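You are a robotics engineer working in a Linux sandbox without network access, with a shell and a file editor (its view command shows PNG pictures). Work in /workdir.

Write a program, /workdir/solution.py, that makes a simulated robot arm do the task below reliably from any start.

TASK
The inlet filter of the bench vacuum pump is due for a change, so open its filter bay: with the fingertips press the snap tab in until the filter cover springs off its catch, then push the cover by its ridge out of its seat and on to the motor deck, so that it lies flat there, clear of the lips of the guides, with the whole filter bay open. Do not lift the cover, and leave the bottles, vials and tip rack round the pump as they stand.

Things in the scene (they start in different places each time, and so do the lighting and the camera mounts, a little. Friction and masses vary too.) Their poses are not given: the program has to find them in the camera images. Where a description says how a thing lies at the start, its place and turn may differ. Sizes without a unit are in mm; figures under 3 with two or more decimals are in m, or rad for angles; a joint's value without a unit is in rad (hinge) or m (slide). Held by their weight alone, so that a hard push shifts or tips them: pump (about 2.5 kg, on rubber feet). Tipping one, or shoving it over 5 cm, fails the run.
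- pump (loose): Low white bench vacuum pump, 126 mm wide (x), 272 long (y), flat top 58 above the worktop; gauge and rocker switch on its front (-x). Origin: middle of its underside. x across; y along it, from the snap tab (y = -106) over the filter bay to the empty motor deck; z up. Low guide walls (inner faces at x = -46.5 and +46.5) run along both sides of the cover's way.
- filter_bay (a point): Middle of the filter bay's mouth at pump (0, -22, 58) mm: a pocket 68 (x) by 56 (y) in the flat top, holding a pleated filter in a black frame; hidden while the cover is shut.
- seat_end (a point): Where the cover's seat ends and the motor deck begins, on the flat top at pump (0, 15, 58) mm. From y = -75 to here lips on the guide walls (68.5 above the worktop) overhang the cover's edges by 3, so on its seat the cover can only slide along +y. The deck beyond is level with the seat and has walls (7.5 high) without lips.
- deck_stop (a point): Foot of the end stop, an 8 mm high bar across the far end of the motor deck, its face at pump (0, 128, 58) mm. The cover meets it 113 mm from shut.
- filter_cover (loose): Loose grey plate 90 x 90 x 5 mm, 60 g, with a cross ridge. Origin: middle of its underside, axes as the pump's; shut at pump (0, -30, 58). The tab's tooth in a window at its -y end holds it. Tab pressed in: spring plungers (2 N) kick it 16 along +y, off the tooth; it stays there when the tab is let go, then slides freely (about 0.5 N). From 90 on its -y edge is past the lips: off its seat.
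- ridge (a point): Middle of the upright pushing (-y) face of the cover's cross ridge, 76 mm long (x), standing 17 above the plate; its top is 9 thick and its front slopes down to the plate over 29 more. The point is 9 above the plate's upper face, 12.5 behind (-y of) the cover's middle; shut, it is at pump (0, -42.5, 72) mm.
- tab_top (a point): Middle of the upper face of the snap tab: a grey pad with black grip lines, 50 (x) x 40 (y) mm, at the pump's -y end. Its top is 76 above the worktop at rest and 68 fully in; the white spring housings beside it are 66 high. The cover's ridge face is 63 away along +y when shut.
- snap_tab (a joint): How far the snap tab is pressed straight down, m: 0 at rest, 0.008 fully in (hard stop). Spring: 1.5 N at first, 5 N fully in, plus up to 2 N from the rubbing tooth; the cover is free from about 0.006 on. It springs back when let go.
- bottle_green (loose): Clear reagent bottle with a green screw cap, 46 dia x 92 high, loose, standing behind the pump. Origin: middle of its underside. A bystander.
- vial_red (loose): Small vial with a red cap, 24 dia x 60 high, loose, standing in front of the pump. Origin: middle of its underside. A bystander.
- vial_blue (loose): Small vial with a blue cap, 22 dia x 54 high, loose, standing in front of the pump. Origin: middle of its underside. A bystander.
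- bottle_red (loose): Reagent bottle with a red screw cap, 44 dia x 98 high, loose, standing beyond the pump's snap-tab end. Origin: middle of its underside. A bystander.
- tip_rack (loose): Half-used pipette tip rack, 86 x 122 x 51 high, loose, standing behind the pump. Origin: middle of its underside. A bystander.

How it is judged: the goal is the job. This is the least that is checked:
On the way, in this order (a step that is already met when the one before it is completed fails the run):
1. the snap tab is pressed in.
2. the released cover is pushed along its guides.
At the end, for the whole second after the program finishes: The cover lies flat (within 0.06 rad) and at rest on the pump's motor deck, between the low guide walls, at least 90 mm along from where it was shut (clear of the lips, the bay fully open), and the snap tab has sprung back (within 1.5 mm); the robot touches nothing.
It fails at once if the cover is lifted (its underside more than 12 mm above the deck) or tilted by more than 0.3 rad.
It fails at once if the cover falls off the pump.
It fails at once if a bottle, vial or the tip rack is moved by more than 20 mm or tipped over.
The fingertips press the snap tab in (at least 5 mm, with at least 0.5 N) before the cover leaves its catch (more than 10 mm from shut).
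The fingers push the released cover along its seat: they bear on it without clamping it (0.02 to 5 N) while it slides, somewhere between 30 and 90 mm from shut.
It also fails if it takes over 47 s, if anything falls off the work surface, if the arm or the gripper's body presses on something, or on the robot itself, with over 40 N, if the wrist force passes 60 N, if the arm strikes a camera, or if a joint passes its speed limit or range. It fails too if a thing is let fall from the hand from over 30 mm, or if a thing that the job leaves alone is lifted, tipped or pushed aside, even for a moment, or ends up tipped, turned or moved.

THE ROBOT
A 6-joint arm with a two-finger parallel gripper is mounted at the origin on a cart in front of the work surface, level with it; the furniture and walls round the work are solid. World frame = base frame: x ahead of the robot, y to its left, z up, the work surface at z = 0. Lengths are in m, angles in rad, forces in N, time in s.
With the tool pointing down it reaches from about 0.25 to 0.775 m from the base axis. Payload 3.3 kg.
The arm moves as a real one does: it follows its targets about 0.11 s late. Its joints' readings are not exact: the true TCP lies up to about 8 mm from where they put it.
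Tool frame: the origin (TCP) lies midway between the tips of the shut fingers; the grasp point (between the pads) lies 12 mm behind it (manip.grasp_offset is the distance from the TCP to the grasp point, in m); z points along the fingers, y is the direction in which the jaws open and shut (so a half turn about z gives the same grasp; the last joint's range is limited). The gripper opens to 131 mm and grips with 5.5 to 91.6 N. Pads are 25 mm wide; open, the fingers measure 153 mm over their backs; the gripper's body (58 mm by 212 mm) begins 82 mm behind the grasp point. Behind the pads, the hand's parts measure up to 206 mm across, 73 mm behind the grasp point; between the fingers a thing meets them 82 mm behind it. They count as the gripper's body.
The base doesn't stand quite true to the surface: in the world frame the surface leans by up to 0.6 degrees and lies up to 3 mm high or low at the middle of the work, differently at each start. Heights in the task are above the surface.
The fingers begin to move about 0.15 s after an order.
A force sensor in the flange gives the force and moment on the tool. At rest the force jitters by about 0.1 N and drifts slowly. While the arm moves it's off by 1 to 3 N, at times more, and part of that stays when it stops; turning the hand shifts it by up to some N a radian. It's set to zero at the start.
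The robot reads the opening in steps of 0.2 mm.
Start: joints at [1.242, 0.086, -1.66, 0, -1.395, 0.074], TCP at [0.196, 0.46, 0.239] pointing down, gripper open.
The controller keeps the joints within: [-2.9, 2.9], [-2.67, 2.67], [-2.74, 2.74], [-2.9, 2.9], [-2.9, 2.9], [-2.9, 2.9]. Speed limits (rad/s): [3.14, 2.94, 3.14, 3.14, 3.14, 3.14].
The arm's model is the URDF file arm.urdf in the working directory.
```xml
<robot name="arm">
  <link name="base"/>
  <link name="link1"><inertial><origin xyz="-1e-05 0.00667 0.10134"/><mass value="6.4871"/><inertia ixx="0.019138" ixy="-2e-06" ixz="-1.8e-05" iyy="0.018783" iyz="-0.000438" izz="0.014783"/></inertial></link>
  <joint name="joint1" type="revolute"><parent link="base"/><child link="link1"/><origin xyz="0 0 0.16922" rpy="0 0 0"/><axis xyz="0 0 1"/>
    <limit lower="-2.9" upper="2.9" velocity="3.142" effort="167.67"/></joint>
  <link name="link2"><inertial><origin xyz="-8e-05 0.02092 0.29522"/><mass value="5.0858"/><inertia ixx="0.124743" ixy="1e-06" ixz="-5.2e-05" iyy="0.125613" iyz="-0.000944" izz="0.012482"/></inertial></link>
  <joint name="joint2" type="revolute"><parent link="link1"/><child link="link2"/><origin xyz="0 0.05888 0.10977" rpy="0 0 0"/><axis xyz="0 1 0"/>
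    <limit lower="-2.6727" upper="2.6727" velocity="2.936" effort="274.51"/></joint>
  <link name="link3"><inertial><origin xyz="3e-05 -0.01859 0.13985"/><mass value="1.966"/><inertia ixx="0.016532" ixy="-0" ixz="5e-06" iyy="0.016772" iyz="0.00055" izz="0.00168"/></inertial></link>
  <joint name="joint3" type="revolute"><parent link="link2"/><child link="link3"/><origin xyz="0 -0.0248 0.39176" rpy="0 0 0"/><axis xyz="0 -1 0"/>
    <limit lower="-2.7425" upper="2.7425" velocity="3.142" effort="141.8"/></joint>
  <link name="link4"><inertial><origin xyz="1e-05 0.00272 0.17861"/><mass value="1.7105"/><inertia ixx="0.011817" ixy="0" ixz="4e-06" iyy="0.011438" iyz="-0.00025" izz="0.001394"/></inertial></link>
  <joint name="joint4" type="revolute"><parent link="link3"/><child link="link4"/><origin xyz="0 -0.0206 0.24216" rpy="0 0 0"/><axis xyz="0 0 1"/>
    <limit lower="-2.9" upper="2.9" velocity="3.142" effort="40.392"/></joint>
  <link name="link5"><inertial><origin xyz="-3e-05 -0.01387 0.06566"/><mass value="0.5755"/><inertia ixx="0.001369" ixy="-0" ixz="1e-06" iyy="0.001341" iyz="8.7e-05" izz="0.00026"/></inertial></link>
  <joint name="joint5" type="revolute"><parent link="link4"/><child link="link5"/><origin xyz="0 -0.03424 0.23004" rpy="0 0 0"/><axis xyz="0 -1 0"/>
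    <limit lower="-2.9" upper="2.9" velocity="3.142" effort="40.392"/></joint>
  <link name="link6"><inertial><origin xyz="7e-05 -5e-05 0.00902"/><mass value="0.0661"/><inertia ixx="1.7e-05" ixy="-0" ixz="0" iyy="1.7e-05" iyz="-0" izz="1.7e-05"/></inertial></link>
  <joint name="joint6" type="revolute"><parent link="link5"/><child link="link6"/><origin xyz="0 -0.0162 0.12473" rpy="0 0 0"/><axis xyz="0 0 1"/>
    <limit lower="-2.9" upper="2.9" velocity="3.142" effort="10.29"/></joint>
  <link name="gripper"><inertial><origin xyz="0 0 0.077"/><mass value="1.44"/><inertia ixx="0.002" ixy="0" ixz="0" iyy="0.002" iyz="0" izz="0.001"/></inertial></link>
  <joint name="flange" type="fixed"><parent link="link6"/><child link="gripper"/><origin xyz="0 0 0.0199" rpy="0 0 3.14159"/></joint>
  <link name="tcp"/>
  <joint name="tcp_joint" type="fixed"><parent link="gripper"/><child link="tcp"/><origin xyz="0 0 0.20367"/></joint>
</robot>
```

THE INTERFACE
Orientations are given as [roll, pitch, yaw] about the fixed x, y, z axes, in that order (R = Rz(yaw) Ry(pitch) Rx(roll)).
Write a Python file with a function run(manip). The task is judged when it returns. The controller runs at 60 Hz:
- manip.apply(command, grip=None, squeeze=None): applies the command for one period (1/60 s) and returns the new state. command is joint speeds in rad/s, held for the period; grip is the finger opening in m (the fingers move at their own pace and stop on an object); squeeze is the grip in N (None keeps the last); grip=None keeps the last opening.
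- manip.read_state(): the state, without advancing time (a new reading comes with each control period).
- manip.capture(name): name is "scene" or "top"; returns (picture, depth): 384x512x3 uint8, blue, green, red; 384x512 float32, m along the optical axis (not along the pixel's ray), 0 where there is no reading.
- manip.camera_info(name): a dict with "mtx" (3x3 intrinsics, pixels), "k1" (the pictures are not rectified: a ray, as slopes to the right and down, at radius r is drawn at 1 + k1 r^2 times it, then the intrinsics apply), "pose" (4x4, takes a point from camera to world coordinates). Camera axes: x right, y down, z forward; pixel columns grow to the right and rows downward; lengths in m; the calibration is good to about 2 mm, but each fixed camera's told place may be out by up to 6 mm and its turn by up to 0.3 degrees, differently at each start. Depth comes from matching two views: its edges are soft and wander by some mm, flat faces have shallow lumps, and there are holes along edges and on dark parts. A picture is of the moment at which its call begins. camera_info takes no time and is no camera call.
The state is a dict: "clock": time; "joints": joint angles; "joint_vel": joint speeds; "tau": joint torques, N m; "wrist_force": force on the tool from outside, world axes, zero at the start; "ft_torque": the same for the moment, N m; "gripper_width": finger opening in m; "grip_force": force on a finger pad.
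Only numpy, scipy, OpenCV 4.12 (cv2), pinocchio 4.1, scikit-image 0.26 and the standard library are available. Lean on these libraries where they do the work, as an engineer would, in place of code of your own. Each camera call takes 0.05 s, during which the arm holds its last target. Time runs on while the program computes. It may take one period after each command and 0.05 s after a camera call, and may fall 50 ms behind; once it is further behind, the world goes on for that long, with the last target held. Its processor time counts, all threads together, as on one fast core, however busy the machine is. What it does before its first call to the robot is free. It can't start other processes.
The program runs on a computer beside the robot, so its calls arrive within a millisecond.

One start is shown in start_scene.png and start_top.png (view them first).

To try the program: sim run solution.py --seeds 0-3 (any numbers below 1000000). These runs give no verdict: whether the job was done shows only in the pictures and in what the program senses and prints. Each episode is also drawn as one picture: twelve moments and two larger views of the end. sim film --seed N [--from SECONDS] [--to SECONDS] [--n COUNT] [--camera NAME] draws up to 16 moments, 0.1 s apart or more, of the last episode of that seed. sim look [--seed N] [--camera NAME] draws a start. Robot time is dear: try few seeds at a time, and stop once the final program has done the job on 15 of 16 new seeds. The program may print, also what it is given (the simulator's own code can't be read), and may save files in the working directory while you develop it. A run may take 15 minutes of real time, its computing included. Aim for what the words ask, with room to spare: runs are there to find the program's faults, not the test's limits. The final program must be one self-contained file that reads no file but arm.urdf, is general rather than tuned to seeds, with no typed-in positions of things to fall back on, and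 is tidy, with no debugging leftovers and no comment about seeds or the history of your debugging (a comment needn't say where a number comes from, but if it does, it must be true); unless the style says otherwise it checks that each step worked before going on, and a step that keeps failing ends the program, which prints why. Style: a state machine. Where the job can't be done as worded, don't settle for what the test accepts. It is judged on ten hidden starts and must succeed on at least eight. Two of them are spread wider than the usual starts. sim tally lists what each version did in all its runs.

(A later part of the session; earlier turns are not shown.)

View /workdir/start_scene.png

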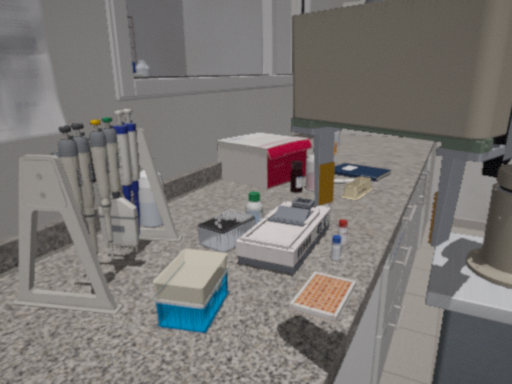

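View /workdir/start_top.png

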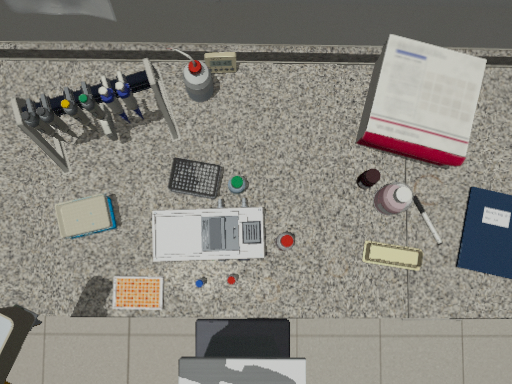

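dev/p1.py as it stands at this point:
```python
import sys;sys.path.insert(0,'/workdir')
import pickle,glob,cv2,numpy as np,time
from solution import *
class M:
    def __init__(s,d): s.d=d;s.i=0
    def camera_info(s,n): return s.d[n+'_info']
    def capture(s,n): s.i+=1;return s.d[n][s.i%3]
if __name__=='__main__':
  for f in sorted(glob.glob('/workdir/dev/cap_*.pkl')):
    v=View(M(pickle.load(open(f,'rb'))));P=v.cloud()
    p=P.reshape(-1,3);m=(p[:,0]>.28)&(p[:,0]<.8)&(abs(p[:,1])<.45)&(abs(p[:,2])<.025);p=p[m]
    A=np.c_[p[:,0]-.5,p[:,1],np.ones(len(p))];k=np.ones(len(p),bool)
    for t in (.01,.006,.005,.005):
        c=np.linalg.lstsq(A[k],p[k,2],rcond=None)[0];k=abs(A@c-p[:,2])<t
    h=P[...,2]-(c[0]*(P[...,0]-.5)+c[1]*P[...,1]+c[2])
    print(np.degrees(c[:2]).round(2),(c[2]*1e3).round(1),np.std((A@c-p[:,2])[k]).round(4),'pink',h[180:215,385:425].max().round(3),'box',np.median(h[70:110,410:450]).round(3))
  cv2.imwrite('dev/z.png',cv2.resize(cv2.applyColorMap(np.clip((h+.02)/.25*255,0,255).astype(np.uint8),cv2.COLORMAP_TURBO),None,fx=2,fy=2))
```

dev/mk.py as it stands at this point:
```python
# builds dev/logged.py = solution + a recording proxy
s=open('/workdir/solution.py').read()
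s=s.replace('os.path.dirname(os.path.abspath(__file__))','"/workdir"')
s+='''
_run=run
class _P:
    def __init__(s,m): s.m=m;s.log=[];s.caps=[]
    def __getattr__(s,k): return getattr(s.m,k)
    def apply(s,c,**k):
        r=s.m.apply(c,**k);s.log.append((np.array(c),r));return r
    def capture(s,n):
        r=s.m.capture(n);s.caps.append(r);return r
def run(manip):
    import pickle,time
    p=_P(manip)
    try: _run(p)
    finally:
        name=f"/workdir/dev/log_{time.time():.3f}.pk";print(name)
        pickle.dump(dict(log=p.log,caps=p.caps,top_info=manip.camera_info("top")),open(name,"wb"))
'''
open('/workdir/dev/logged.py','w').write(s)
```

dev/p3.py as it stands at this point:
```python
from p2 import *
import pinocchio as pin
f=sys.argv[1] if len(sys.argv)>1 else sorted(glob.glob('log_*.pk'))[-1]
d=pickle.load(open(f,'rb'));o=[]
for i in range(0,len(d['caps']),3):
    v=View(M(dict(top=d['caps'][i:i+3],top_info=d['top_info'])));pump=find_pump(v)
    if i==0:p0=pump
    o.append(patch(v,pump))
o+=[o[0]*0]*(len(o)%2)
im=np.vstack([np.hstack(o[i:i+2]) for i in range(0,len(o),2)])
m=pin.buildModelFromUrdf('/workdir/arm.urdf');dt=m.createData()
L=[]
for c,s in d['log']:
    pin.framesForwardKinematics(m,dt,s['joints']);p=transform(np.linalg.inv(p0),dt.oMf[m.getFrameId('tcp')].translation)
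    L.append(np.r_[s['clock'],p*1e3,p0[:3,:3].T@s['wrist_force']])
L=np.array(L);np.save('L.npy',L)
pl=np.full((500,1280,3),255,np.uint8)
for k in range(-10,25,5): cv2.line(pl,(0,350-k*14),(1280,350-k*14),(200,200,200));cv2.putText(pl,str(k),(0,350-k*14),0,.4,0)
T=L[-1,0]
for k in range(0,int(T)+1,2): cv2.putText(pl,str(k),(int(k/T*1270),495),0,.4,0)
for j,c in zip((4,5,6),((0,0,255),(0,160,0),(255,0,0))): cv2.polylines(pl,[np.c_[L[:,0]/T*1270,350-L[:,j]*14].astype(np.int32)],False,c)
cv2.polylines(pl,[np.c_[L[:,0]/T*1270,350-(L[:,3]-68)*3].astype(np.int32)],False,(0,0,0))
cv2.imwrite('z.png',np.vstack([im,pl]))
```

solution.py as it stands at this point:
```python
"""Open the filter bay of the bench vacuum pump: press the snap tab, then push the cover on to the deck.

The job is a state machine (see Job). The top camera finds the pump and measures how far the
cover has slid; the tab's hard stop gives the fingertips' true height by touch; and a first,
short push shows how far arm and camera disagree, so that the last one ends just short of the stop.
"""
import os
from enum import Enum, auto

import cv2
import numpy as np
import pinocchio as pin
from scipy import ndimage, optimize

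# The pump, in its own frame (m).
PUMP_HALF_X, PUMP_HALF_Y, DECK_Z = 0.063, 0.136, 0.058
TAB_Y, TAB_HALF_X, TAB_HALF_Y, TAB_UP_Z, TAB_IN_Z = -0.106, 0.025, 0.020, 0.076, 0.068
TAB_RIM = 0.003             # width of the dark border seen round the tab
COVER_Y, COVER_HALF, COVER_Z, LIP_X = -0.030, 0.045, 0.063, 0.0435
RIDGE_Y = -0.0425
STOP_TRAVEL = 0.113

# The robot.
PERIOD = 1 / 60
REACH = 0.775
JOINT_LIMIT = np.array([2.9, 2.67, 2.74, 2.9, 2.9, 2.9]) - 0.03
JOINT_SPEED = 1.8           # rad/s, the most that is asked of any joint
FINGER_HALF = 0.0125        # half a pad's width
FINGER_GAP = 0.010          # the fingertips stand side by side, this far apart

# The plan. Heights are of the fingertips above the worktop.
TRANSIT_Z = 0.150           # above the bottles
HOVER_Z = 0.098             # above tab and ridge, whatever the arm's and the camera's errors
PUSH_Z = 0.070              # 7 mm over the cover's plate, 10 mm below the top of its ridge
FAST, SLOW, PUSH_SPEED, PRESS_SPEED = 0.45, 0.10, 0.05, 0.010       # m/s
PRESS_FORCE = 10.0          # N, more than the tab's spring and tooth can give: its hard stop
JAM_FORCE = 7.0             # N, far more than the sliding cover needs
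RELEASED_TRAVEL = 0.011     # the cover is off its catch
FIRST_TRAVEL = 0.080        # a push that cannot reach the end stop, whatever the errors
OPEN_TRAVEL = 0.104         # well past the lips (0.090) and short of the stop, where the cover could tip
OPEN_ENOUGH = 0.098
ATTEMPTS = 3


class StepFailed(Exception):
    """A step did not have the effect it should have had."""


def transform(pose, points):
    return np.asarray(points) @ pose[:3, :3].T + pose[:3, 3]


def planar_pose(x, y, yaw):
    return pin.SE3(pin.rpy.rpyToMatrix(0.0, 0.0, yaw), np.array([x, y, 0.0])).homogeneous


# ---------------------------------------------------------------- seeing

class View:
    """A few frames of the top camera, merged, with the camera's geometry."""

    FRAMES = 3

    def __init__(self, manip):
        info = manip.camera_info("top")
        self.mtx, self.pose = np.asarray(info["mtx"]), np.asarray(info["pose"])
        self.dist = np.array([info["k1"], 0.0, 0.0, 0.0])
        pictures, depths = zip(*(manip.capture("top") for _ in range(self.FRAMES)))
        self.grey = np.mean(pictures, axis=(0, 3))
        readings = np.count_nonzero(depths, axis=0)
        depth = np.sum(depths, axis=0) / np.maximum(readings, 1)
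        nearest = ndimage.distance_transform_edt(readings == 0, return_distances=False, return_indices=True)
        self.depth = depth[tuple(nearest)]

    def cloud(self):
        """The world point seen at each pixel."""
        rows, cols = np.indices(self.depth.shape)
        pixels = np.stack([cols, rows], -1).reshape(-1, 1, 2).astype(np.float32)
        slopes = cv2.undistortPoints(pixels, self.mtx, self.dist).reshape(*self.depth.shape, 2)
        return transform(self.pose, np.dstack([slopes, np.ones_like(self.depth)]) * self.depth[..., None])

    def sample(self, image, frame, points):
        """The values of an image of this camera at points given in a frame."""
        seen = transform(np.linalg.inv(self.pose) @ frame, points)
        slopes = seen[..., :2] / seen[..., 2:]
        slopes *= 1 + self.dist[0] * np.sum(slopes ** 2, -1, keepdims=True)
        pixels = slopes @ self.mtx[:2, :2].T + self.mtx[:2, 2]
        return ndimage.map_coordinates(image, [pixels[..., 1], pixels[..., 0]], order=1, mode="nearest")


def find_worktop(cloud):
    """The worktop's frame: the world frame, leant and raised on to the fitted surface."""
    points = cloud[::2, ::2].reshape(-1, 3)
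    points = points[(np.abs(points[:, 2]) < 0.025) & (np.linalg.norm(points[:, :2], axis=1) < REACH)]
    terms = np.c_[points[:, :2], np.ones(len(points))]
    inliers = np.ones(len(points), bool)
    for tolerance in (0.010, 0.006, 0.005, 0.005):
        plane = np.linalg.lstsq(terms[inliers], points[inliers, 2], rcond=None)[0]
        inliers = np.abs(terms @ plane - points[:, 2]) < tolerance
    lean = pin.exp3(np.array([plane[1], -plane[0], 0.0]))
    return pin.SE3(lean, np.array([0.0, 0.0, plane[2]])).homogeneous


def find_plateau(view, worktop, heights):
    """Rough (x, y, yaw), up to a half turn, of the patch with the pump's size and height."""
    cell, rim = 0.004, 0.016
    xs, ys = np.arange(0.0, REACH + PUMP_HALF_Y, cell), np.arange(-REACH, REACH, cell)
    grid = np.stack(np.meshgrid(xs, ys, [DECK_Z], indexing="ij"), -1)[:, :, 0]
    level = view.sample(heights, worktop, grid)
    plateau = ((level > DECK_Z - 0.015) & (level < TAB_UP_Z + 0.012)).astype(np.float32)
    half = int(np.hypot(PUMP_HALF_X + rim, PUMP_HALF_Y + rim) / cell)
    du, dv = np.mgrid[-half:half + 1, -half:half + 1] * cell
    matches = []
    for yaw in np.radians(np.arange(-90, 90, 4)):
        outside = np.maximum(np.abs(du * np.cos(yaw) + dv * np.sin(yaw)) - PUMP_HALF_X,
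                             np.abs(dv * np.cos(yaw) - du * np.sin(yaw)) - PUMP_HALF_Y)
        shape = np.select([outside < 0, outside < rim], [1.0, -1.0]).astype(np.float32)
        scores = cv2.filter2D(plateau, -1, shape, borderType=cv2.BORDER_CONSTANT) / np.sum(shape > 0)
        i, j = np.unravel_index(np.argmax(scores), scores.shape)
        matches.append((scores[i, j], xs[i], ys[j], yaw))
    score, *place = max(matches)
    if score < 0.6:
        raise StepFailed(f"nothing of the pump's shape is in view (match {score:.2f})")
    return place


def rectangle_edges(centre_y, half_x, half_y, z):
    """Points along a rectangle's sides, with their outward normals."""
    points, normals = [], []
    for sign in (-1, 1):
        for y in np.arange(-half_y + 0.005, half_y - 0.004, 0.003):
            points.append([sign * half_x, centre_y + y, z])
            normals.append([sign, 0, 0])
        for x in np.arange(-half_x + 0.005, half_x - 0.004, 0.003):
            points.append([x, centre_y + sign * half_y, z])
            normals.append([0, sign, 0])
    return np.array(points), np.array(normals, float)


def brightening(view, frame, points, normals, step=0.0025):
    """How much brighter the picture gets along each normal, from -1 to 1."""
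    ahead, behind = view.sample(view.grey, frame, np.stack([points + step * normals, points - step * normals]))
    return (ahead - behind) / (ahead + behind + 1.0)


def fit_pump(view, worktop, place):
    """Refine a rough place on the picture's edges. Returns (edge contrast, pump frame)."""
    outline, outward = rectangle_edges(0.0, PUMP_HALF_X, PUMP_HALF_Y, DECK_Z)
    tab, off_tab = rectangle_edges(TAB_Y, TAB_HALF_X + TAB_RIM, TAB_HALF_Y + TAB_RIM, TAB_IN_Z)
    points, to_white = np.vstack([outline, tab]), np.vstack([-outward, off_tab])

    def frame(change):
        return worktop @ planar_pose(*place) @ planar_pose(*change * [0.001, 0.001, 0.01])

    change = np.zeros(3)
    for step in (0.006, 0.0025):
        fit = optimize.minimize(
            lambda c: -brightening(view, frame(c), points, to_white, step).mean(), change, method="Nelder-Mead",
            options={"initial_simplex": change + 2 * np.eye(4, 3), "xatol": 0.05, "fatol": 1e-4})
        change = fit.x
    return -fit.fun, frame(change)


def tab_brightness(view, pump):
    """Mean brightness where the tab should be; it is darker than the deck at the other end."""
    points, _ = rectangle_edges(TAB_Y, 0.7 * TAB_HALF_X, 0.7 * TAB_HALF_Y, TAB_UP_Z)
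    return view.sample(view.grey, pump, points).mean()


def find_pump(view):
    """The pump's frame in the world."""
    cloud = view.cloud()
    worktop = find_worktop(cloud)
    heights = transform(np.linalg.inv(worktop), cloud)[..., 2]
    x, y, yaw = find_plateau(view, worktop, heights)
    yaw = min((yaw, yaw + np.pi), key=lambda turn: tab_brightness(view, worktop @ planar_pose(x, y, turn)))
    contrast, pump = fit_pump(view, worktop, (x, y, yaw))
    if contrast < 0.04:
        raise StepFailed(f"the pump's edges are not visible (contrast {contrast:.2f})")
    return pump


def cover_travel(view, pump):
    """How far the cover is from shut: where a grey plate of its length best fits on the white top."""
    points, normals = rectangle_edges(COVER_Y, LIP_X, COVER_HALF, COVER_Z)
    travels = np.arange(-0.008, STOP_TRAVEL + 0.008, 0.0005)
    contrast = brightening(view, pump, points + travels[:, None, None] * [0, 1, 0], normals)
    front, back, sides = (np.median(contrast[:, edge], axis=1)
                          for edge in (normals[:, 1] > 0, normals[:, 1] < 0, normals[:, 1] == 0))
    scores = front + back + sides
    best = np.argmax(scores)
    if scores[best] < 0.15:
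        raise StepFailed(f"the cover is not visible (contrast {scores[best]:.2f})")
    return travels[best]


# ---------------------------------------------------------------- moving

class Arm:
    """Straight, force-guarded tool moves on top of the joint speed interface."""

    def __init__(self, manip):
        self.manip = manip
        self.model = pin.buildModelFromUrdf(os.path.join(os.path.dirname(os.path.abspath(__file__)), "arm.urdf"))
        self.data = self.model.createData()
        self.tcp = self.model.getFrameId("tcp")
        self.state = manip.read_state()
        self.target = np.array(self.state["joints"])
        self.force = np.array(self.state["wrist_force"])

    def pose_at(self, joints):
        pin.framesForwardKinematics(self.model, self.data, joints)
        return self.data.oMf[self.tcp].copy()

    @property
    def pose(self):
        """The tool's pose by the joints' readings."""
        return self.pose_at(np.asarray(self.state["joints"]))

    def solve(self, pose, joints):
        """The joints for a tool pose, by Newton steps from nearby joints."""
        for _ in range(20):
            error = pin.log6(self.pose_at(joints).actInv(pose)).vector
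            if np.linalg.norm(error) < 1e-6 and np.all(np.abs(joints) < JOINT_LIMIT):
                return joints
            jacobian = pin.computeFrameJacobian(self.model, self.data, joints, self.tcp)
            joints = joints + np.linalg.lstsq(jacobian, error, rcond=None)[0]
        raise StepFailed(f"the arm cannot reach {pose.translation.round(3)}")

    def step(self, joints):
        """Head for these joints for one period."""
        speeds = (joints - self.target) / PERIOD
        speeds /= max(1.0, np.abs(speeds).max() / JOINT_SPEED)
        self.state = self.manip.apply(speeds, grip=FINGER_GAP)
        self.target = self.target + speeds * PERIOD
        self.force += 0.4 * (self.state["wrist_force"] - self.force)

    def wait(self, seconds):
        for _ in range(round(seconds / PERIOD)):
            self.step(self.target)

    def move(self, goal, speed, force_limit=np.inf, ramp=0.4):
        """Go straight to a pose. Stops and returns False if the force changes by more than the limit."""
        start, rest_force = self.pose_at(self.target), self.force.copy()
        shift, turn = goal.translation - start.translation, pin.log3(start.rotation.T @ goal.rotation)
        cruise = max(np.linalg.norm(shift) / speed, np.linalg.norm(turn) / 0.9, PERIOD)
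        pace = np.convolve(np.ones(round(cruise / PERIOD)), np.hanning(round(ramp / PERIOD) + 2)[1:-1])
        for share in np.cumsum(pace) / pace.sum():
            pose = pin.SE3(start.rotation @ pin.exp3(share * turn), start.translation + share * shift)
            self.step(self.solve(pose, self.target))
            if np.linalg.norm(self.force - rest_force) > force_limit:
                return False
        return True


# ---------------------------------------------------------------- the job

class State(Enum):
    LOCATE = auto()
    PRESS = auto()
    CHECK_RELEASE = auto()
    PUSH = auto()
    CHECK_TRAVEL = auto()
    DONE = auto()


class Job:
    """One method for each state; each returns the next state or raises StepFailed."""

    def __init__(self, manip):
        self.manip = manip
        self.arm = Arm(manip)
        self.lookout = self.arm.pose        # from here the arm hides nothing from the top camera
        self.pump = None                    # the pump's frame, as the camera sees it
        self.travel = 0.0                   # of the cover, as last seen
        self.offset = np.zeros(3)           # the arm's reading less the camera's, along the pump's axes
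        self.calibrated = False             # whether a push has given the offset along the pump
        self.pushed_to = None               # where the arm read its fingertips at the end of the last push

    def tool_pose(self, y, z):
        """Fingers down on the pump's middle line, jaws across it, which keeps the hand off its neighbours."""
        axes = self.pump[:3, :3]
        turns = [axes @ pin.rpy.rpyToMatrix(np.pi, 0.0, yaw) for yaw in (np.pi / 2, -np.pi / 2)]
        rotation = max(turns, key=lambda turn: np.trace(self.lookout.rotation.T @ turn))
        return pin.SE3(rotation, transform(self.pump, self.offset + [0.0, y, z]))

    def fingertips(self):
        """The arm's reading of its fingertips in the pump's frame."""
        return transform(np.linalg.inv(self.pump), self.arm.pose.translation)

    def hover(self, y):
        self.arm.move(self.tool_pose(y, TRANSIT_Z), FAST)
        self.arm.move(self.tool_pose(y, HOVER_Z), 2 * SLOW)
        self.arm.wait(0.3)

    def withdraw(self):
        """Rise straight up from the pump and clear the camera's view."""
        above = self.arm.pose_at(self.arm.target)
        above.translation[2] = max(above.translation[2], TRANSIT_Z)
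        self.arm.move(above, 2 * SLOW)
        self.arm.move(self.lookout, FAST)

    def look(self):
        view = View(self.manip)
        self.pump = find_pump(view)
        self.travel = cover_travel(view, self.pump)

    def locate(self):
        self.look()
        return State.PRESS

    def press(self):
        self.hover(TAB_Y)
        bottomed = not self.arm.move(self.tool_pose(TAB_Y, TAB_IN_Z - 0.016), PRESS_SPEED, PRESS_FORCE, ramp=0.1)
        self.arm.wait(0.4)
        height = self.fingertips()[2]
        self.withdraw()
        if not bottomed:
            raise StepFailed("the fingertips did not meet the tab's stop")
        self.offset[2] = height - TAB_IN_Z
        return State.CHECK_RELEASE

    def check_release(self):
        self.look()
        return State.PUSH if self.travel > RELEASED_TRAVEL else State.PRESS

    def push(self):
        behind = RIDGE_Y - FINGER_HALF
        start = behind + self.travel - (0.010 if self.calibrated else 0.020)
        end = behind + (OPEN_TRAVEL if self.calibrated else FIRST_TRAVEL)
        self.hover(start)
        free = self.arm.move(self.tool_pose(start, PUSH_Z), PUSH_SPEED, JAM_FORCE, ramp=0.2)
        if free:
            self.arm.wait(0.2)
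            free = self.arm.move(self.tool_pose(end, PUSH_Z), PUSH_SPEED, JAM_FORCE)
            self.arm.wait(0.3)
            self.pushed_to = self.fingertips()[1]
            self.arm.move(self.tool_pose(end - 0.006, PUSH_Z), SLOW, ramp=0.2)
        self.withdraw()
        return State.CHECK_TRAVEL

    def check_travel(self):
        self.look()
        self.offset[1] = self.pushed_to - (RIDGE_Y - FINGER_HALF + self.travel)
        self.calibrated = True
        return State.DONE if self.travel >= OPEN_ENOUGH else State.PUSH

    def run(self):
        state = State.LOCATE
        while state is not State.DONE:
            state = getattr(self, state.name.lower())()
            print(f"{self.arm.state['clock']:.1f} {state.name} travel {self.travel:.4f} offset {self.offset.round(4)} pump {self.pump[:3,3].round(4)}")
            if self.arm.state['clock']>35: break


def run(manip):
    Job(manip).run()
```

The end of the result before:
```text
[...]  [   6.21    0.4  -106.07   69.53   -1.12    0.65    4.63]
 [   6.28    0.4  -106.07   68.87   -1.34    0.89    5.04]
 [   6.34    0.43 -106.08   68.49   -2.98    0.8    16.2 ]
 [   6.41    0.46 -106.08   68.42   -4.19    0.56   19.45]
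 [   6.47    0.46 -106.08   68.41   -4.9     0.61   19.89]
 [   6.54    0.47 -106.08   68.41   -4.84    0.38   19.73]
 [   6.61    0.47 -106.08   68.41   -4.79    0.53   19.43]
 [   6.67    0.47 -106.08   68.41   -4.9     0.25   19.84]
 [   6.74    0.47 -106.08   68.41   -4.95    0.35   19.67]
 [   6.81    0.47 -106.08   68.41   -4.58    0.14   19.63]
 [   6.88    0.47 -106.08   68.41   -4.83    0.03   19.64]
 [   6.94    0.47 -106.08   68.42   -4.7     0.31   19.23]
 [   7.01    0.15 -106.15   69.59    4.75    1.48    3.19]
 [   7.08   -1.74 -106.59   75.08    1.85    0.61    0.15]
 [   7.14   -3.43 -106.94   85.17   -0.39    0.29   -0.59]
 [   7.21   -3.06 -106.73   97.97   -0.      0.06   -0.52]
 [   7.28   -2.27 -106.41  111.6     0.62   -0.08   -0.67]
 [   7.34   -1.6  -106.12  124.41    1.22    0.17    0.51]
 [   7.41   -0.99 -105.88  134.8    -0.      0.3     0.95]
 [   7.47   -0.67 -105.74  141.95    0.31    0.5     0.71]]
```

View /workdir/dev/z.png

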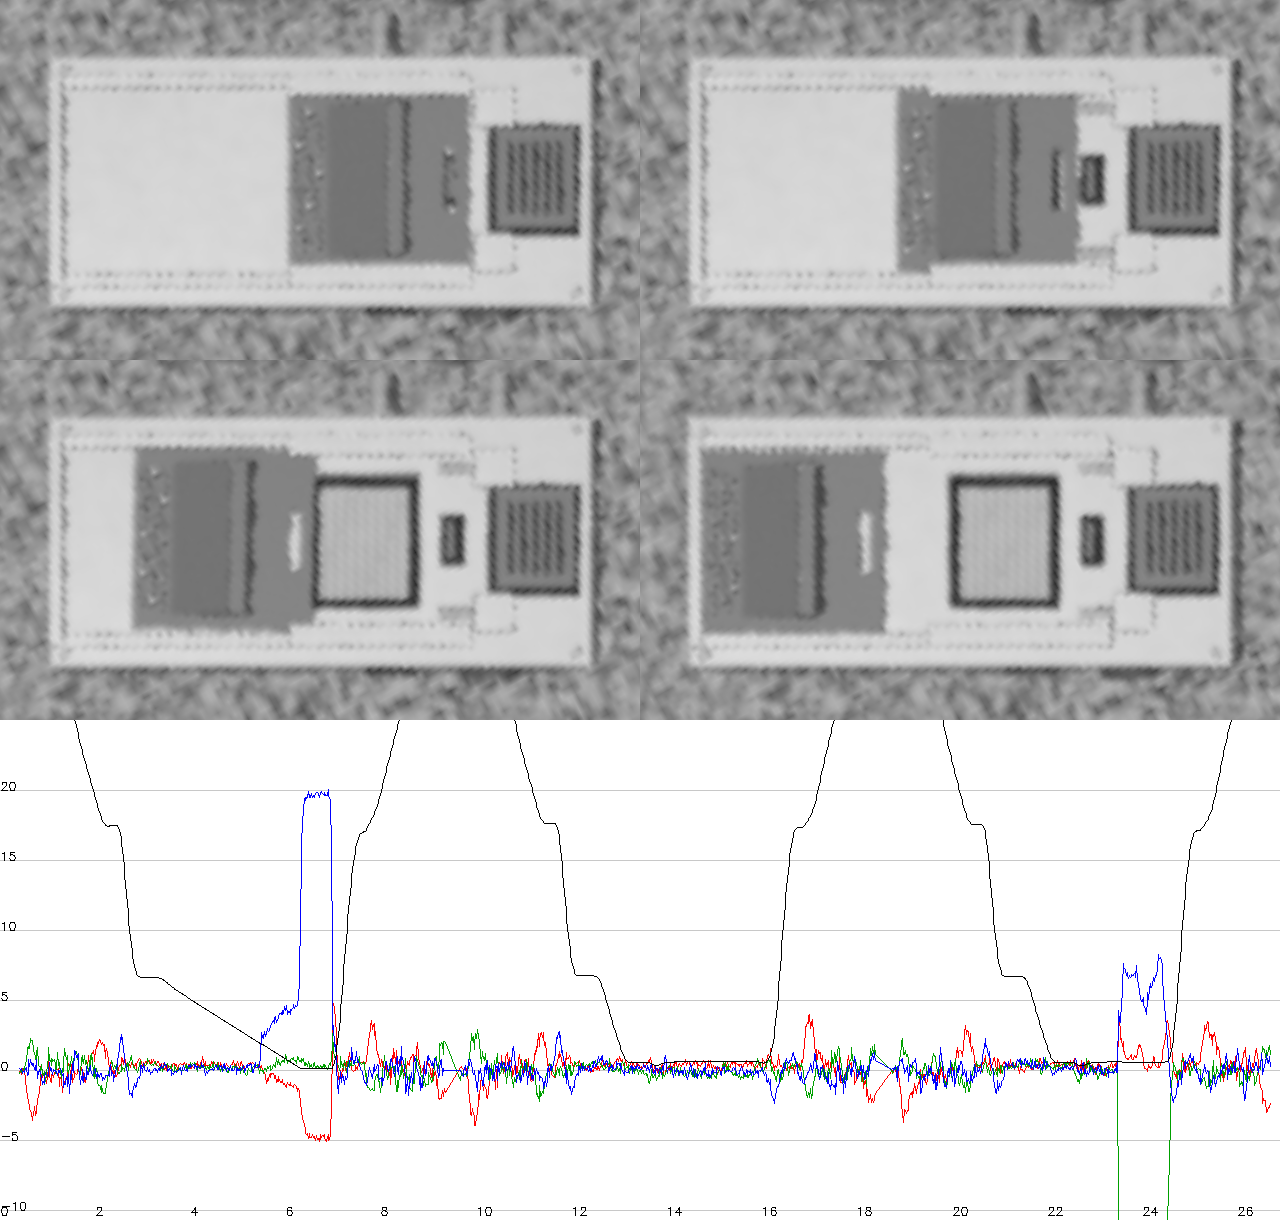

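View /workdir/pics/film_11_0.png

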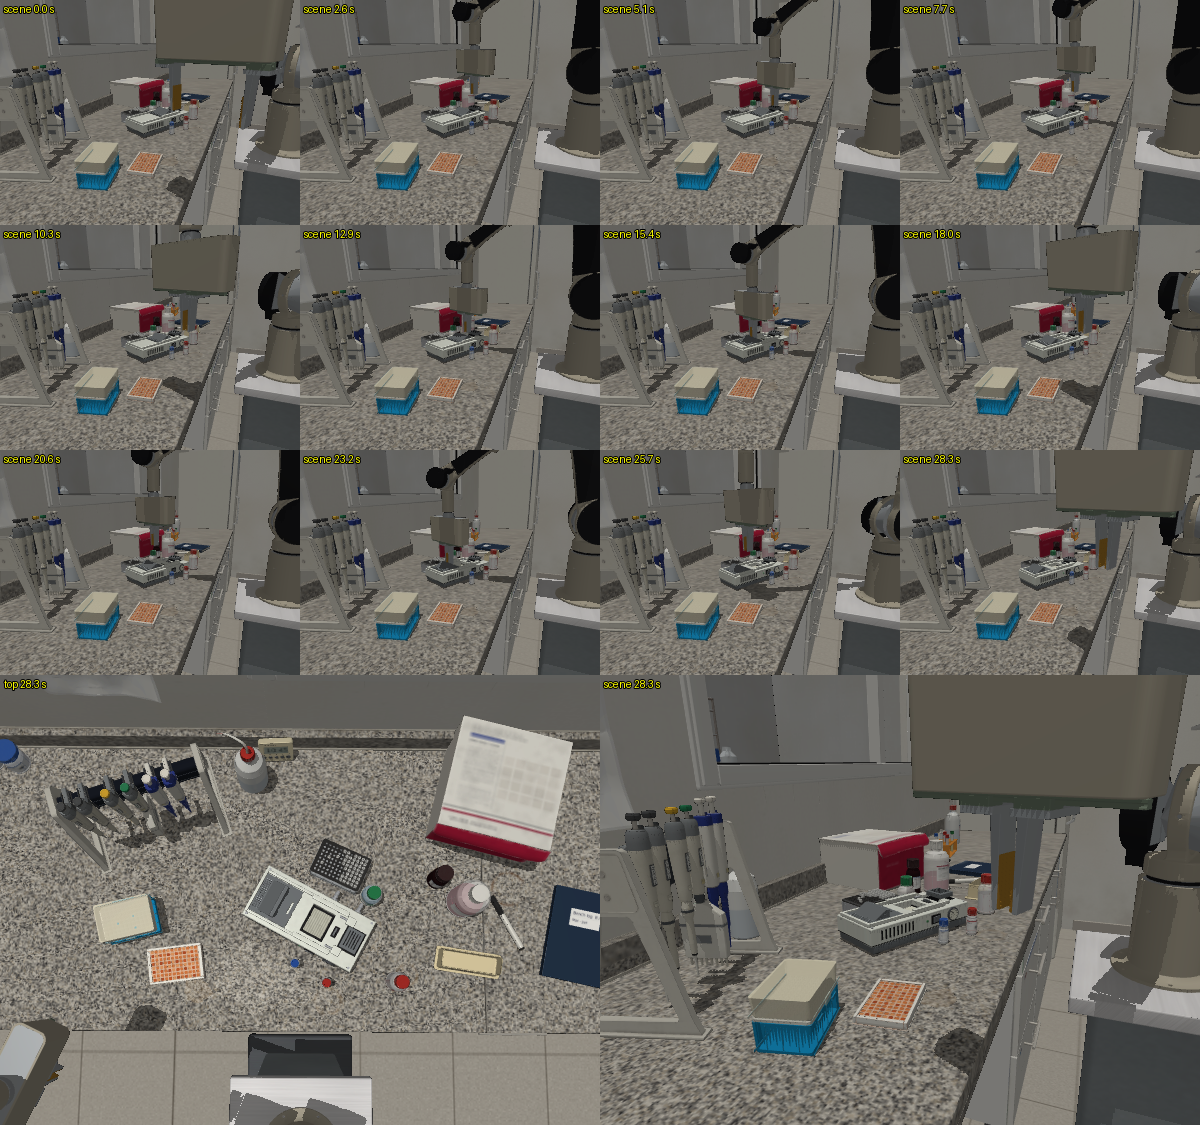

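```bash
cd /workdir; cat > solution.py <<'E'
"""Open the filter bay of the bench vacuum pump: press the snap tab, then push the cover on to the deck.

The job is a state machine (see Job). The top camera finds the pump and measures how far the
cover has slid; the tab's hard stop gives the fingertips' true height by touch; and a first,
shorter push shows how far arm and camera disagree, so that the last one ends just short of the stop.
"""
import os
from collections import Counter
from enum import Enum, auto

import cv2
import numpy as np
import pinocchio as pin
from scipy import ndimage, optimize

# The pump, in its own frame (m).
PUMP_HALF_X, PUMP_HALF_Y, DECK_Z = 0.063, 0.136, 0.058
TAB_Y, TAB_HALF_X, TAB_HALF_Y, TAB_UP_Z, TAB_IN_Z = -0.106, 0.025, 0.020, 0.076, 0.068
TAB_RIM = 0.003             # width of the dark border seen round the tab
COVER_Y, COVER_HALF, COVER_Z = -0.030, 0.045, 0.063
RIDGE_Y = -0.0425
STOP_TRAVEL = 0.113

# The robot.
PERIOD = 1 / 60
REACH = 0.775
JOINT_LIMIT = np.array([2.9, 2.67, 2.74, 2.9, 2.9, 2.9]) - 0.03
JOINT_SPEED = 1.8           # rad/s, the most that is asked of any joint
TURN_SPEED = 0.9            # rad/s, of the tool
FINGER_HALF = 0.0125        # half a pad's width
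FINGER_GAP = 0.010          # the fingertips stand side by side, this far apart
HAND_HALF = np.array([0.106, 0.029])    # the gripper's body, along and across the jaws
MAX_OFFSET = 0.022          # the most that arm and camera can disagree

# The plan. Heights are of the fingertips above the worktop.
TRANSIT_Z = 0.150           # above the bottles
HOVER_Z = 0.100             # above tab and ridge, with room for the arm's and the camera's errors
PUSH_Z = 0.070              # 7 mm over the cover's plate, 10 mm below the top of its ridge
TALL_Z = 0.130              # things higher than this come close to the gripper's body
FAST, SLOW, PUSH_SPEED, TOUCH_SPEED, PRESS_SPEED = 0.5, 0.15, 0.05, 0.018, 0.005    # m/s
TOUCH_FORCE = 2.5           # N, the tab has begun to give
PRESS_FORCE = 10.0          # N, more than the tab's spring and tooth can give: its hard stop
JAM_FORCE = 6.0             # N, far more than the sliding cover needs
CONTACT_Y = RIDGE_Y - FINGER_HALF       # the fingertips' place when they touch the shut cover's ridge
RELEASED_TRAVEL = 0.010     # the cover is off its catch
FIRST_TRAVEL = 0.080        # a push that cannot reach the end stop, whatever the offset
OPEN_TRAVEL = 0.104         # well past the lips (0.090) and short of the stop, where the cover could tip
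OPEN_ENOUGH = 0.097
ATTEMPTS = 3
LAST_START = 38.0           # s; a press or push begun later might overrun the time allowed


class StepFailed(Exception):
    """A step did not have the effect it should have had."""


def transform(pose, points):
    return np.asarray(points) @ pose[:3, :3].T + pose[:3, 3]


def planar_pose(x, y, yaw):
    return pin.SE3(pin.rpy.rpyToMatrix(0.0, 0.0, yaw), np.array([x, y, 0.0])).homogeneous


def level_grid(xs, ys, z):
    return np.stack(np.meshgrid(xs, ys, [z], indexing="ij"), -1)[:, :, 0]


# ---------------------------------------------------------------- seeing

class View:
    """A few frames of the top camera, merged, with the camera's geometry."""

    FRAMES = 3

    def __init__(self, manip):
        info = manip.camera_info("top")
        self.mtx, self.pose, self.k1 = np.asarray(info["mtx"]), np.asarray(info["pose"]), info["k1"]
        pictures, depths = zip(*(manip.capture("top") for _ in range(self.FRAMES)))
        self.grey = np.mean(pictures, axis=(0, 3))
        readings = np.count_nonzero(depths, axis=0)
        depth = np.sum(depths, axis=0) / np.maximum(readings, 1)
        nearest = ndimage.distance_transform_edt(readings == 0, return_distances=False, return_indices=True)
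        self.cloud = self.unproject(depth[tuple(nearest)])

    def unproject(self, depth):
        """The world point seen at each pixel."""
        rows, cols = np.indices(depth.shape)
        pixels = np.stack([cols, rows], -1).reshape(-1, 1, 2).astype(np.float32)
        slopes = cv2.undistortPoints(pixels, self.mtx, np.array([self.k1, 0.0, 0.0, 0.0]))
        rays = np.dstack([slopes.reshape(*depth.shape, 2), np.ones_like(depth)])
        return transform(self.pose, rays * depth[..., None])

    def sample(self, image, frame, points):
        """The values of an image of this camera at points given in a frame."""
        seen = transform(np.linalg.inv(self.pose) @ frame, points)
        slopes = seen[..., :2] / seen[..., 2:]
        slopes *= 1 + self.k1 * np.sum(slopes ** 2, -1, keepdims=True)
        pixels = slopes @ self.mtx[:2, :2].T + self.mtx[:2, 2]
        return ndimage.map_coordinates(image, [pixels[..., 1], pixels[..., 0]], order=1, mode="nearest")


def find_worktop(view):
    """The worktop's frame: the world frame, leant and raised on to the fitted surface."""
    points = view.cloud[::2, ::2].reshape(-1, 3)
    points = points[(np.abs(points[:, 2]) < 0.025) & (np.linalg.norm(points[:, :2], axis=1) < REACH)]
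    terms = np.c_[points[:, :2], np.ones(len(points))]
    inliers = np.ones(len(points), bool)
    for tolerance in (0.010, 0.006, 0.005, 0.005):
        plane = np.linalg.lstsq(terms[inliers], points[inliers, 2], rcond=None)[0]
        inliers = np.abs(terms @ plane - points[:, 2]) < tolerance
    lean = pin.exp3(np.array([plane[1], -plane[0], 0.0]))
    return pin.SE3(lean, np.array([0.0, 0.0, plane[2]])).homogeneous


def find_plateau(view, worktop):
    """Rough (x, y, yaw), up to a half turn, of the patch with the pump's size and height."""
    cell, rim = 0.004, 0.016
    xs, ys = np.arange(0.0, REACH + PUMP_HALF_Y, cell), np.arange(-REACH, REACH, cell)
    heights = transform(np.linalg.inv(worktop), view.cloud)[..., 2]
    level = view.sample(heights, worktop, level_grid(xs, ys, DECK_Z))
    plateau = ((level > DECK_Z - 0.015) & (level < TAB_UP_Z + 0.012)).astype(np.float32)
    half = int(np.hypot(PUMP_HALF_X + rim, PUMP_HALF_Y + rim) / cell)
    du, dv = np.mgrid[-half:half + 1, -half:half + 1] * cell
    matches = []
    for yaw in np.radians(np.arange(-90, 90, 4)):
        outside = np.maximum(np.abs(du * np.cos(yaw) + dv * np.sin(yaw)) - PUMP_HALF_X,
                             np.abs(dv * np.cos(yaw) - du * np.sin(yaw)) - PUMP_HALF_Y)
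        shape = np.select([outside < 0, outside < rim], [1.0, -1.0]).astype(np.float32)
        scores = cv2.filter2D(plateau, -1, shape, borderType=cv2.BORDER_CONSTANT) / np.sum(shape > 0)
        i, j = np.unravel_index(np.argmax(scores), scores.shape)
        matches.append((scores[i, j], xs[i], ys[j], yaw))
    score, *place = max(matches)
    if score < 0.6:
        raise StepFailed(f"nothing of the pump's shape is in view (match {score:.2f})")
    return place


def rectangle_edges(centre_y, half_x, half_y, z):
    """Points along a rectangle's sides, with their outward normals."""
    points, normals = [], []
    for sign in (-1, 1):
        for y in np.arange(-half_y + 0.005, half_y - 0.004, 0.003):
            points.append([sign * half_x, centre_y + y, z])
            normals.append([sign, 0, 0])
        for x in np.arange(-half_x + 0.005, half_x - 0.004, 0.003):
            points.append([x, centre_y + sign * half_y, z])
            normals.append([0, sign, 0])
    return np.array(points), np.array(normals, float)


def fit_edges(view, rough):
    """Refine a rough frame of the pump on the edges of its white top: the outline and the tab's border."""
    outline, outward = rectangle_edges(0.0, PUMP_HALF_X, PUMP_HALF_Y, DECK_Z)
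    border, off_tab = rectangle_edges(TAB_Y, TAB_HALF_X + TAB_RIM, TAB_HALF_Y + TAB_RIM, TAB_IN_Z)
    points, to_white = np.vstack([outline, border]), np.vstack([-outward, off_tab])

    def frame(change):
        return rough @ planar_pose(*change * [0.001, 0.001, 0.01])

    def cost(change, step):
        white, dark = view.sample(view.grey, frame(change), [points + step * to_white, points - step * to_white])
        return np.mean((dark - white) / (dark + white + 1.0))

    best = np.zeros(3)
    for step in (0.006, 0.0025):
        fit = optimize.minimize(cost, best, args=(step,), method="Nelder-Mead",
                                options={"initial_simplex": best + 2 * np.eye(4, 3), "xatol": 0.05})
        best = fit.x
    if -fit.fun < 0.04:
        raise StepFailed(f"the pump's edges are not visible (contrast {-fit.fun:.2f})")
    return frame(best)


def find_pump(view):
    """The pump's frame in the world. Its tab end is told from the white deck by being darker."""
    worktop = find_worktop(view)
    x, y, yaw = find_plateau(view, worktop)
    tab = level_grid(np.linspace(-TAB_HALF_X, TAB_HALF_X, 9), TAB_Y + np.linspace(-TAB_HALF_Y, TAB_HALF_Y, 9), TAB_UP_Z)
    either_way = [worktop @ planar_pose(x, y, yaw + turn) for turn in (0.0, np.pi)]
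    return fit_edges(view, min(either_way, key=lambda pump: view.sample(view.grey, pump, tab).mean()))


def clearest_turn(view, pump):
    """The least turn of the hand over the tab that keeps the gripper's body well away from tall things."""
    points = transform(np.linalg.inv(pump), view.cloud)
    tall = points[points[..., 2] > TALL_Z]

    def clearance(turn):
        around = transform(np.linalg.inv(planar_pose(0.0, TAB_Y, turn)), tall)
        return np.min(np.max(np.abs(around[:, :2]) - HAND_HALF, axis=1), initial=0.035)

    return max(np.radians([0, 15, -15, 30, -30, 45, -45]), key=clearance)


class CoverGauge:
    """Measures the cover's travel by finding the shut cover's picture again along its way."""

    CELL = 0.0005
    SLACK = 0.006           # searched beyond either end of the way

    def __init__(self, view, pump):
        self.shut = self.strip(view, pump, 0.0, 0.0)

    def strip(self, view, pump, first, last):
        """The picture, in shares of the pump's white, of where the cover lies between two travels."""
        xs = np.arange(-COVER_HALF + 0.006, COVER_HALF - 0.005, 0.002)
        ys = COVER_Y + np.arange(first - COVER_HALF + 0.002, last + COVER_HALF + 0.004, self.CELL)
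        margin, _ = rectangle_edges(0.0, PUMP_HALF_X - 0.006, PUMP_HALF_Y - 0.006, DECK_Z)
        white = np.median(view.sample(view.grey, pump, margin))
        return (view.sample(view.grey, pump, level_grid(xs, ys, COVER_Z)) / white).astype(np.float32)

    def travel(self, view, pump):
        way = self.strip(view, pump, -self.SLACK, STOP_TRAVEL + self.SLACK)
        misfit = cv2.matchTemplate(way, self.shut, cv2.TM_SQDIFF)[0]
        best = np.argmin(misfit)
        if misfit[best] > 0.4 * misfit.max():
            raise StepFailed("the cover cannot be seen on its way")
        return best * self.CELL - self.SLACK


# ---------------------------------------------------------------- moving

class Arm:
    """Straight, force-guarded tool moves on top of the joint speed interface."""

    def __init__(self, manip):
        self.manip = manip
        self.model = pin.buildModelFromUrdf(os.path.join(os.path.dirname(os.path.abspath(__file__)), "arm.urdf"))
        self.data = self.model.createData()
        self.tcp = self.model.getFrameId("tcp")
        self.state = manip.read_state()
        self.target = np.array(self.state["joints"])
        self.force = np.array(self.state["wrist_force"])    # smoothed
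        self.rest_force = self.force.copy()

    def pose_at(self, joints):
        pin.framesForwardKinematics(self.model, self.data, joints)
        return self.data.oMf[self.tcp].copy()

    @property
    def pose(self):
        """The tool's pose by the joints' readings."""
        return self.pose_at(np.asarray(self.state["joints"]))

    def solve(self, pose, joints):
        """The joints for a tool pose, by Newton steps from nearby joints."""
        for _ in range(20):
            error = pin.log6(self.pose_at(joints).actInv(pose)).vector
            if np.linalg.norm(error) < 1e-6 and np.all(np.abs(joints) < JOINT_LIMIT):
                return joints
            jacobian = pin.computeFrameJacobian(self.model, self.data, joints, self.tcp)
            joints = joints + np.linalg.lstsq(jacobian, error, rcond=None)[0]
        raise StepFailed(f"the arm cannot reach {pose.translation.round(3)}")

    def step(self, joints):
        """Head for these joints for one period."""
        speeds = (joints - self.target) / PERIOD
        speeds /= max(1.0, np.abs(speeds).max() / JOINT_SPEED)
        self.state = self.manip.apply(speeds, grip=FINGER_GAP)
        self.target = self.target + speeds * PERIOD
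        self.force += 0.4 * (self.state["wrist_force"] - self.force)

    def wait(self, seconds):
        for _ in range(round(seconds / PERIOD)):
            self.step(self.target)

    def tare(self):
        """Come to rest and take the force then read as no force."""
        self.wait(0.3)
        self.rest_force = self.force.copy()

    def move(self, goal, speed, ramp=0.4, force_limit=np.inf):
        """Go straight to a pose. Stops and returns False if the force passes the limit on the way."""
        start = self.pose_at(self.target)
        shift, turn = goal.translation - start.translation, pin.log3(start.rotation.T @ goal.rotation)
        cruise = max(np.linalg.norm(shift) / speed, np.linalg.norm(turn) / TURN_SPEED, PERIOD)
        pace = np.convolve(np.ones(round(cruise / PERIOD)), np.hanning(round(ramp / PERIOD) + 2)[1:-1])
        for share in np.cumsum(pace) / pace.sum():
            pose = pin.SE3(start.rotation @ pin.exp3(share * turn), start.translation + share * shift)
            self.step(self.solve(pose, self.target))
            if np.linalg.norm(self.force - self.rest_force) > force_limit:
                return False
        return True

    def move_by(self, shift, speed, ramp=0.4):
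        """Go straight by a world vector from where the tool is read to be."""
        goal = pin.SE3(self.pose_at(self.target).rotation, self.pose.translation + shift)
        self.move(goal, speed, ramp)


# ---------------------------------------------------------------- the job

class State(Enum):
    LOCATE = auto()
    PRESS = auto()
    CHECK_RELEASE = auto()
    PUSH = auto()
    CHECK_TRAVEL = auto()
    DONE = auto()


# Where the machine goes on after a state has failed.
AFTER_FAILURE = {
    State.LOCATE: State.LOCATE,
    State.PRESS: State.LOCATE,
    State.CHECK_RELEASE: State.PRESS,
    State.PUSH: State.CHECK_TRAVEL,
    State.CHECK_TRAVEL: State.CHECK_TRAVEL,
}


class Job:
    """One method for each state; each returns the next state or raises StepFailed."""

    def __init__(self, manip):
        self.manip = manip
        self.arm = Arm(manip)
        self.lookout = self.arm.pose        # from here the arm hides nothing from the top camera
        self.pump = None                    # the pump's frame, as the camera sees it
        self.gauge = None
        self.travel = 0.0                   # of the cover, as last seen
        self.press_turn = 0.0               # of the hand over the tab
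        self.offset = np.zeros(3)           # the arm's reading less the camera's, along the pump's axes
        self.calibrated = False             # whether a push has given the offset along the pump
        self.run_up = 0.017                 # from fingers to ridge as they come down: at first, midway to the tab
        self.pushed_to = None               # the arm's reading along the pump at the end of a full push

    def tool_pose(self, y, z, turn=0.0):
        """Fingers down on the pump's middle line, with the jaws across the pump but for the turn."""
        choices = [self.pump[:3, :3] @ pin.rpy.rpyToMatrix(np.pi, 0.0, turn + yaw) for yaw in (np.pi / 2, -np.pi / 2)]
        rotation = max(choices, key=lambda choice: np.trace(self.lookout.rotation.T @ choice))
        return pin.SE3(rotation, transform(self.pump, self.offset + [0.0, y, z]))

    def fingertips(self):
        """The arm's reading of its fingertips in the pump's frame."""
        return transform(np.linalg.inv(self.pump), self.arm.pose.translation)

    def hover(self, y, turn=0.0):
        self.arm.move(self.tool_pose(y, TRANSIT_Z, turn), FAST)
        self.arm.move(self.tool_pose(y, HOVER_Z, turn), SLOW, ramp=0.3)
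        self.arm.tare()

    def withdraw(self):
        """Rise straight up from the pump and clear the camera's view."""
        self.arm.move_by([0.0, 0.0, max(TRANSIT_Z - self.arm.pose.translation[2], 0.0)], SLOW)
        self.arm.move(self.lookout, FAST)

    def look(self):
        view = View(self.manip)
        self.pump = find_pump(view)
        self.gauge = self.gauge or CoverGauge(view, self.pump)
        self.travel = self.gauge.travel(view, self.pump)
        return view

    def locate(self):
        view = self.look()
        self.press_turn = clearest_turn(view, self.pump)
        return State.PRESS

    def press(self):
        """Press the tab to its hard stop, which also tells the fingertips' true height."""
        self.hover(TAB_Y, self.press_turn)
        deepest = self.tool_pose(TAB_Y, TAB_IN_Z - MAX_OFFSET, self.press_turn)
        self.arm.move(deepest, TOUCH_SPEED, 0.1, TOUCH_FORCE)
        if self.arm.move(deepest, PRESS_SPEED, 0.1, PRESS_FORCE):
            raise StepFailed("the fingertips did not meet the tab's stop")
        self.arm.wait(0.4)
        offset = self.fingertips()[2] - TAB_IN_Z
        if abs(offset) > MAX_OFFSET:
            raise StepFailed(f"the fingertips were stopped {1000 * offset:.0f} mm from the tab's stop")
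        self.offset[2] = offset
        self.arm.move_by([0.0, 0.0, TAB_UP_Z - TAB_IN_Z], PUSH_SPEED, ramp=0.2)
        self.withdraw()
        return State.CHECK_RELEASE

    def check_release(self):
        self.look()
        if self.travel < RELEASED_TRAVEL:
            raise StepFailed("the cover is still on its catch")
        return State.PUSH

    def push(self):
        """Come down behind the ridge and push it along the pump."""
        start = CONTACT_Y + self.travel - self.run_up
        end = CONTACT_Y + (OPEN_TRAVEL if self.calibrated else max(FIRST_TRAVEL, self.travel + 0.005))
        self.hover(start)
        if not self.arm.move(self.tool_pose(start, PUSH_Z), PUSH_SPEED, 0.2, JAM_FORCE):
            self.run_up += 0.008
            raise StepFailed("the fingers did not get down behind the ridge")
        self.arm.tare()
        slid = self.arm.move(self.tool_pose(end, PUSH_Z), PUSH_SPEED, 0.3, JAM_FORCE)
        if slid:
            self.arm.wait(0.3)
            self.pushed_to = self.fingertips()[1]
        self.arm.move_by(-0.006 * self.pump[:3, 1], PUSH_SPEED, ramp=0.2)
        if not slid:
            raise StepFailed("the cover jammed")
        self.withdraw()
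        return State.CHECK_TRAVEL

    def check_travel(self):
        """See how far the cover went, and learn from that where the fingertips really were."""
        self.look()
        if self.travel >= OPEN_ENOUGH:
            return State.DONE
        if self.pushed_to is not None:
            offset, self.pushed_to = self.pushed_to - (CONTACT_Y + self.travel), None
            if abs(offset) > MAX_OFFSET:
                raise StepFailed(f"the cover lies {1000 * offset:.0f} mm short of where it was pushed")
            self.offset[1], self.calibrated, self.run_up = offset, True, 0.010
        return State.PUSH

    def run(self):
        state, failures = State.LOCATE, Counter()
        while state is not State.DONE:
            if state in (State.PRESS, State.PUSH) and self.arm.state["clock"] > LAST_START:
                print(f"Giving up: no time left to {state.name}; the cover is {1000 * self.travel:.0f} mm from shut.")
                return
            try:
                state = getattr(self, state.name.lower())()
            except StepFailed as failure:
                print(f"{state.name} failed: {failure}.")
                failures[state] += 1
                self.withdraw()
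                if failures[state] >= ATTEMPTS:
                    print(f"Giving up: {state.name} failed {ATTEMPTS} times.")
                    return
                state = AFTER_FAILURE[state]
        print(f"The filter bay is open: the cover lies {1000 * self.travel:.0f} mm from shut.")


def run(manip):
    Job(manip).run()
E
cd dev; cat > p4.py <<'E'
from p1 import *
def patch(v,pump,z=.06):
    g=level_grid(np.arange(.08,-.08,-.001),np.arange(.15,-.15,-.001),z)
    return np.clip(v.sample(v.grey,pump,g),0,255).astype(np.uint8)
m=pin.buildModelFromUrdf('/workdir/arm.urdf');dt=m.createData()
rows=[]
for f in sys.argv[1:]:
    d=pickle.load(open(f,'rb'));o=[];txt=[]
    for i in range(0,len(d['caps']),3):
        v=View(M(dict(top=d['caps'][i:i+3],top_info=d['top_info'])));pump=find_pump(v)
        h=transform(np.linalg.inv(pump),v.cloud)[...,2]
        tab=v.sample(h,pump,level_grid(np.linspace(-.015,.015,9),TAB_Y+np.linspace(-.01,.01,9),.076)).mean()
        if i==0:p0=pump;g=CoverGauge(v,pump);turn=clearest_turn(v,pump);t0=tab
        mis=cv2.matchTemplate(g.strip(v,pump,-g.SLACK,STOP_TRAVEL+g.SLACK),g.shut,cv2.TM_SQDIFF)[0]
        txt.append(f"{g.travel(v,pump)*1e3:.1f}({mis.min()/mis.max():.2f})")
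        o.append(patch(v,pump))
    L=[]
    for c,s in d['log']:
        pin.framesForwardKinematics(m,dt,s['joints']);p=transform(np.linalg.inv(p0),dt.oMf[m.getFrameId('tcp')].translation)
        L.append(np.r_[s['clock'],p*1e3,p0[:3,:3].T@s['wrist_force']])
    L=np.array(L);np.save('L.npy',L)
    zs=L[L[:,2]<-95,3].min();low=(L[:,2]>-90)&(L[:,3]<zs+4)
    print(f[-9:-3],p0[:2,3].round(3),'yaw %.0f'%np.degrees(np.arctan2(p0[1,0],p0[0,0])),'turn %.0f'%np.degrees(turn),*txt,'dz %.1f'%(zs-68),'pushF %.1f'%np.linalg.norm(L[low,4:],axis=1).max(),'pump moved %.1f'%(1e3*np.linalg.norm((pump-p0)[:2,3])),'tab %.1f'%(1e3*(tab-t0)))
    rows.append(np.hstack((o+[o[0]*0]*4)[:4] if len(o)<4 else o[:3]+o[-1:]))
cv2.imwrite('z.png',np.vstack(rows))
E
python3 p4.py log_*.pk; cd ..; python3 dev/mk.py; mkdir -p dev/old; mv dev/log_*.pk dev/old; sim run dev/logged.py --seeds 0-2; cd dev; python3 p4.py log_*.pk
```

View /workdir/dev/z.png

```text
05.569 [ 0.492 -0.045] yaw -28 turn 0 0.0(0.00) 16.0(0.01) 78.0(0.05) 113.5(0.03) dz 0.4 pushF 19.5 pump moved 34.8 tab -0.1
seed 0: ran (27.55 s, 0.87 s of it while the program computed)
  peaks (forces smoothed over 0.04 s; joint_speed as a share of its limit): {'wrist_N': 14.37, 'joint_speed': 0.45}
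  printed:
    The filter bay is open: the cover lies 104 mm from shut.
    /workdir/dev/log_1799219965.180.pk
seed 1: ran (27.95 s, 0.7 s of it while the program computed)
  peaks (forces smoothed over 0.04 s; joint_speed as a share of its limit): {'wrist_N': 12.96, 'joint_speed': 0.57}
  printed:
    The filter bay is open: the cover lies 104 mm from shut.
    /workdir/dev/log_1799219964.578.pk
seed 2: ran (26.97 s, 0.66 s of it while the program computed)
  peaks (forces smoothed over 0.04 s; joint_speed as a share of its limit): {'wrist_N': 17.08, 'joint_speed': 0.45}
  printed:
    PUSH failed: the cover jammed.
    The filter bay is open: the cover lies 114 mm from shut.
    /workdir/dev/log_1799219969.718.pk
seed 0 drawn, picture: /workdir/pics/film_14_0.png
seed 1 drawn, picture: /workdir/pics/film_14_1.png
seed 2 drawn, picture: /workdir/pics/film_14_2.png
3 run
64.578 [ 0.507 -0.044] yaw 26 turn 0 0.0(0.00) 15.5(0.01) 82.5(0.05) 104.0(0.05) dz -4.6 pushF 4.4 pump moved 0.0 tab 1.2
65.180 [ 0.492 -0.045] yaw -28 turn 0 0.0(0.00) 16.0(0.01) 78.0(0.05) 104.5(0.04) dz 0.5 pushF 1.6 pump moved 0.0 tab 0.3
69.718 [ 0.479 -0.033] yaw -23 turn 0 0.0(0.00) 16.0(0.01) 72.0(0.04) 114.0(0.03) dz 1.0 pushF 17.9 pump moved 0.7 tab -0.9
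```

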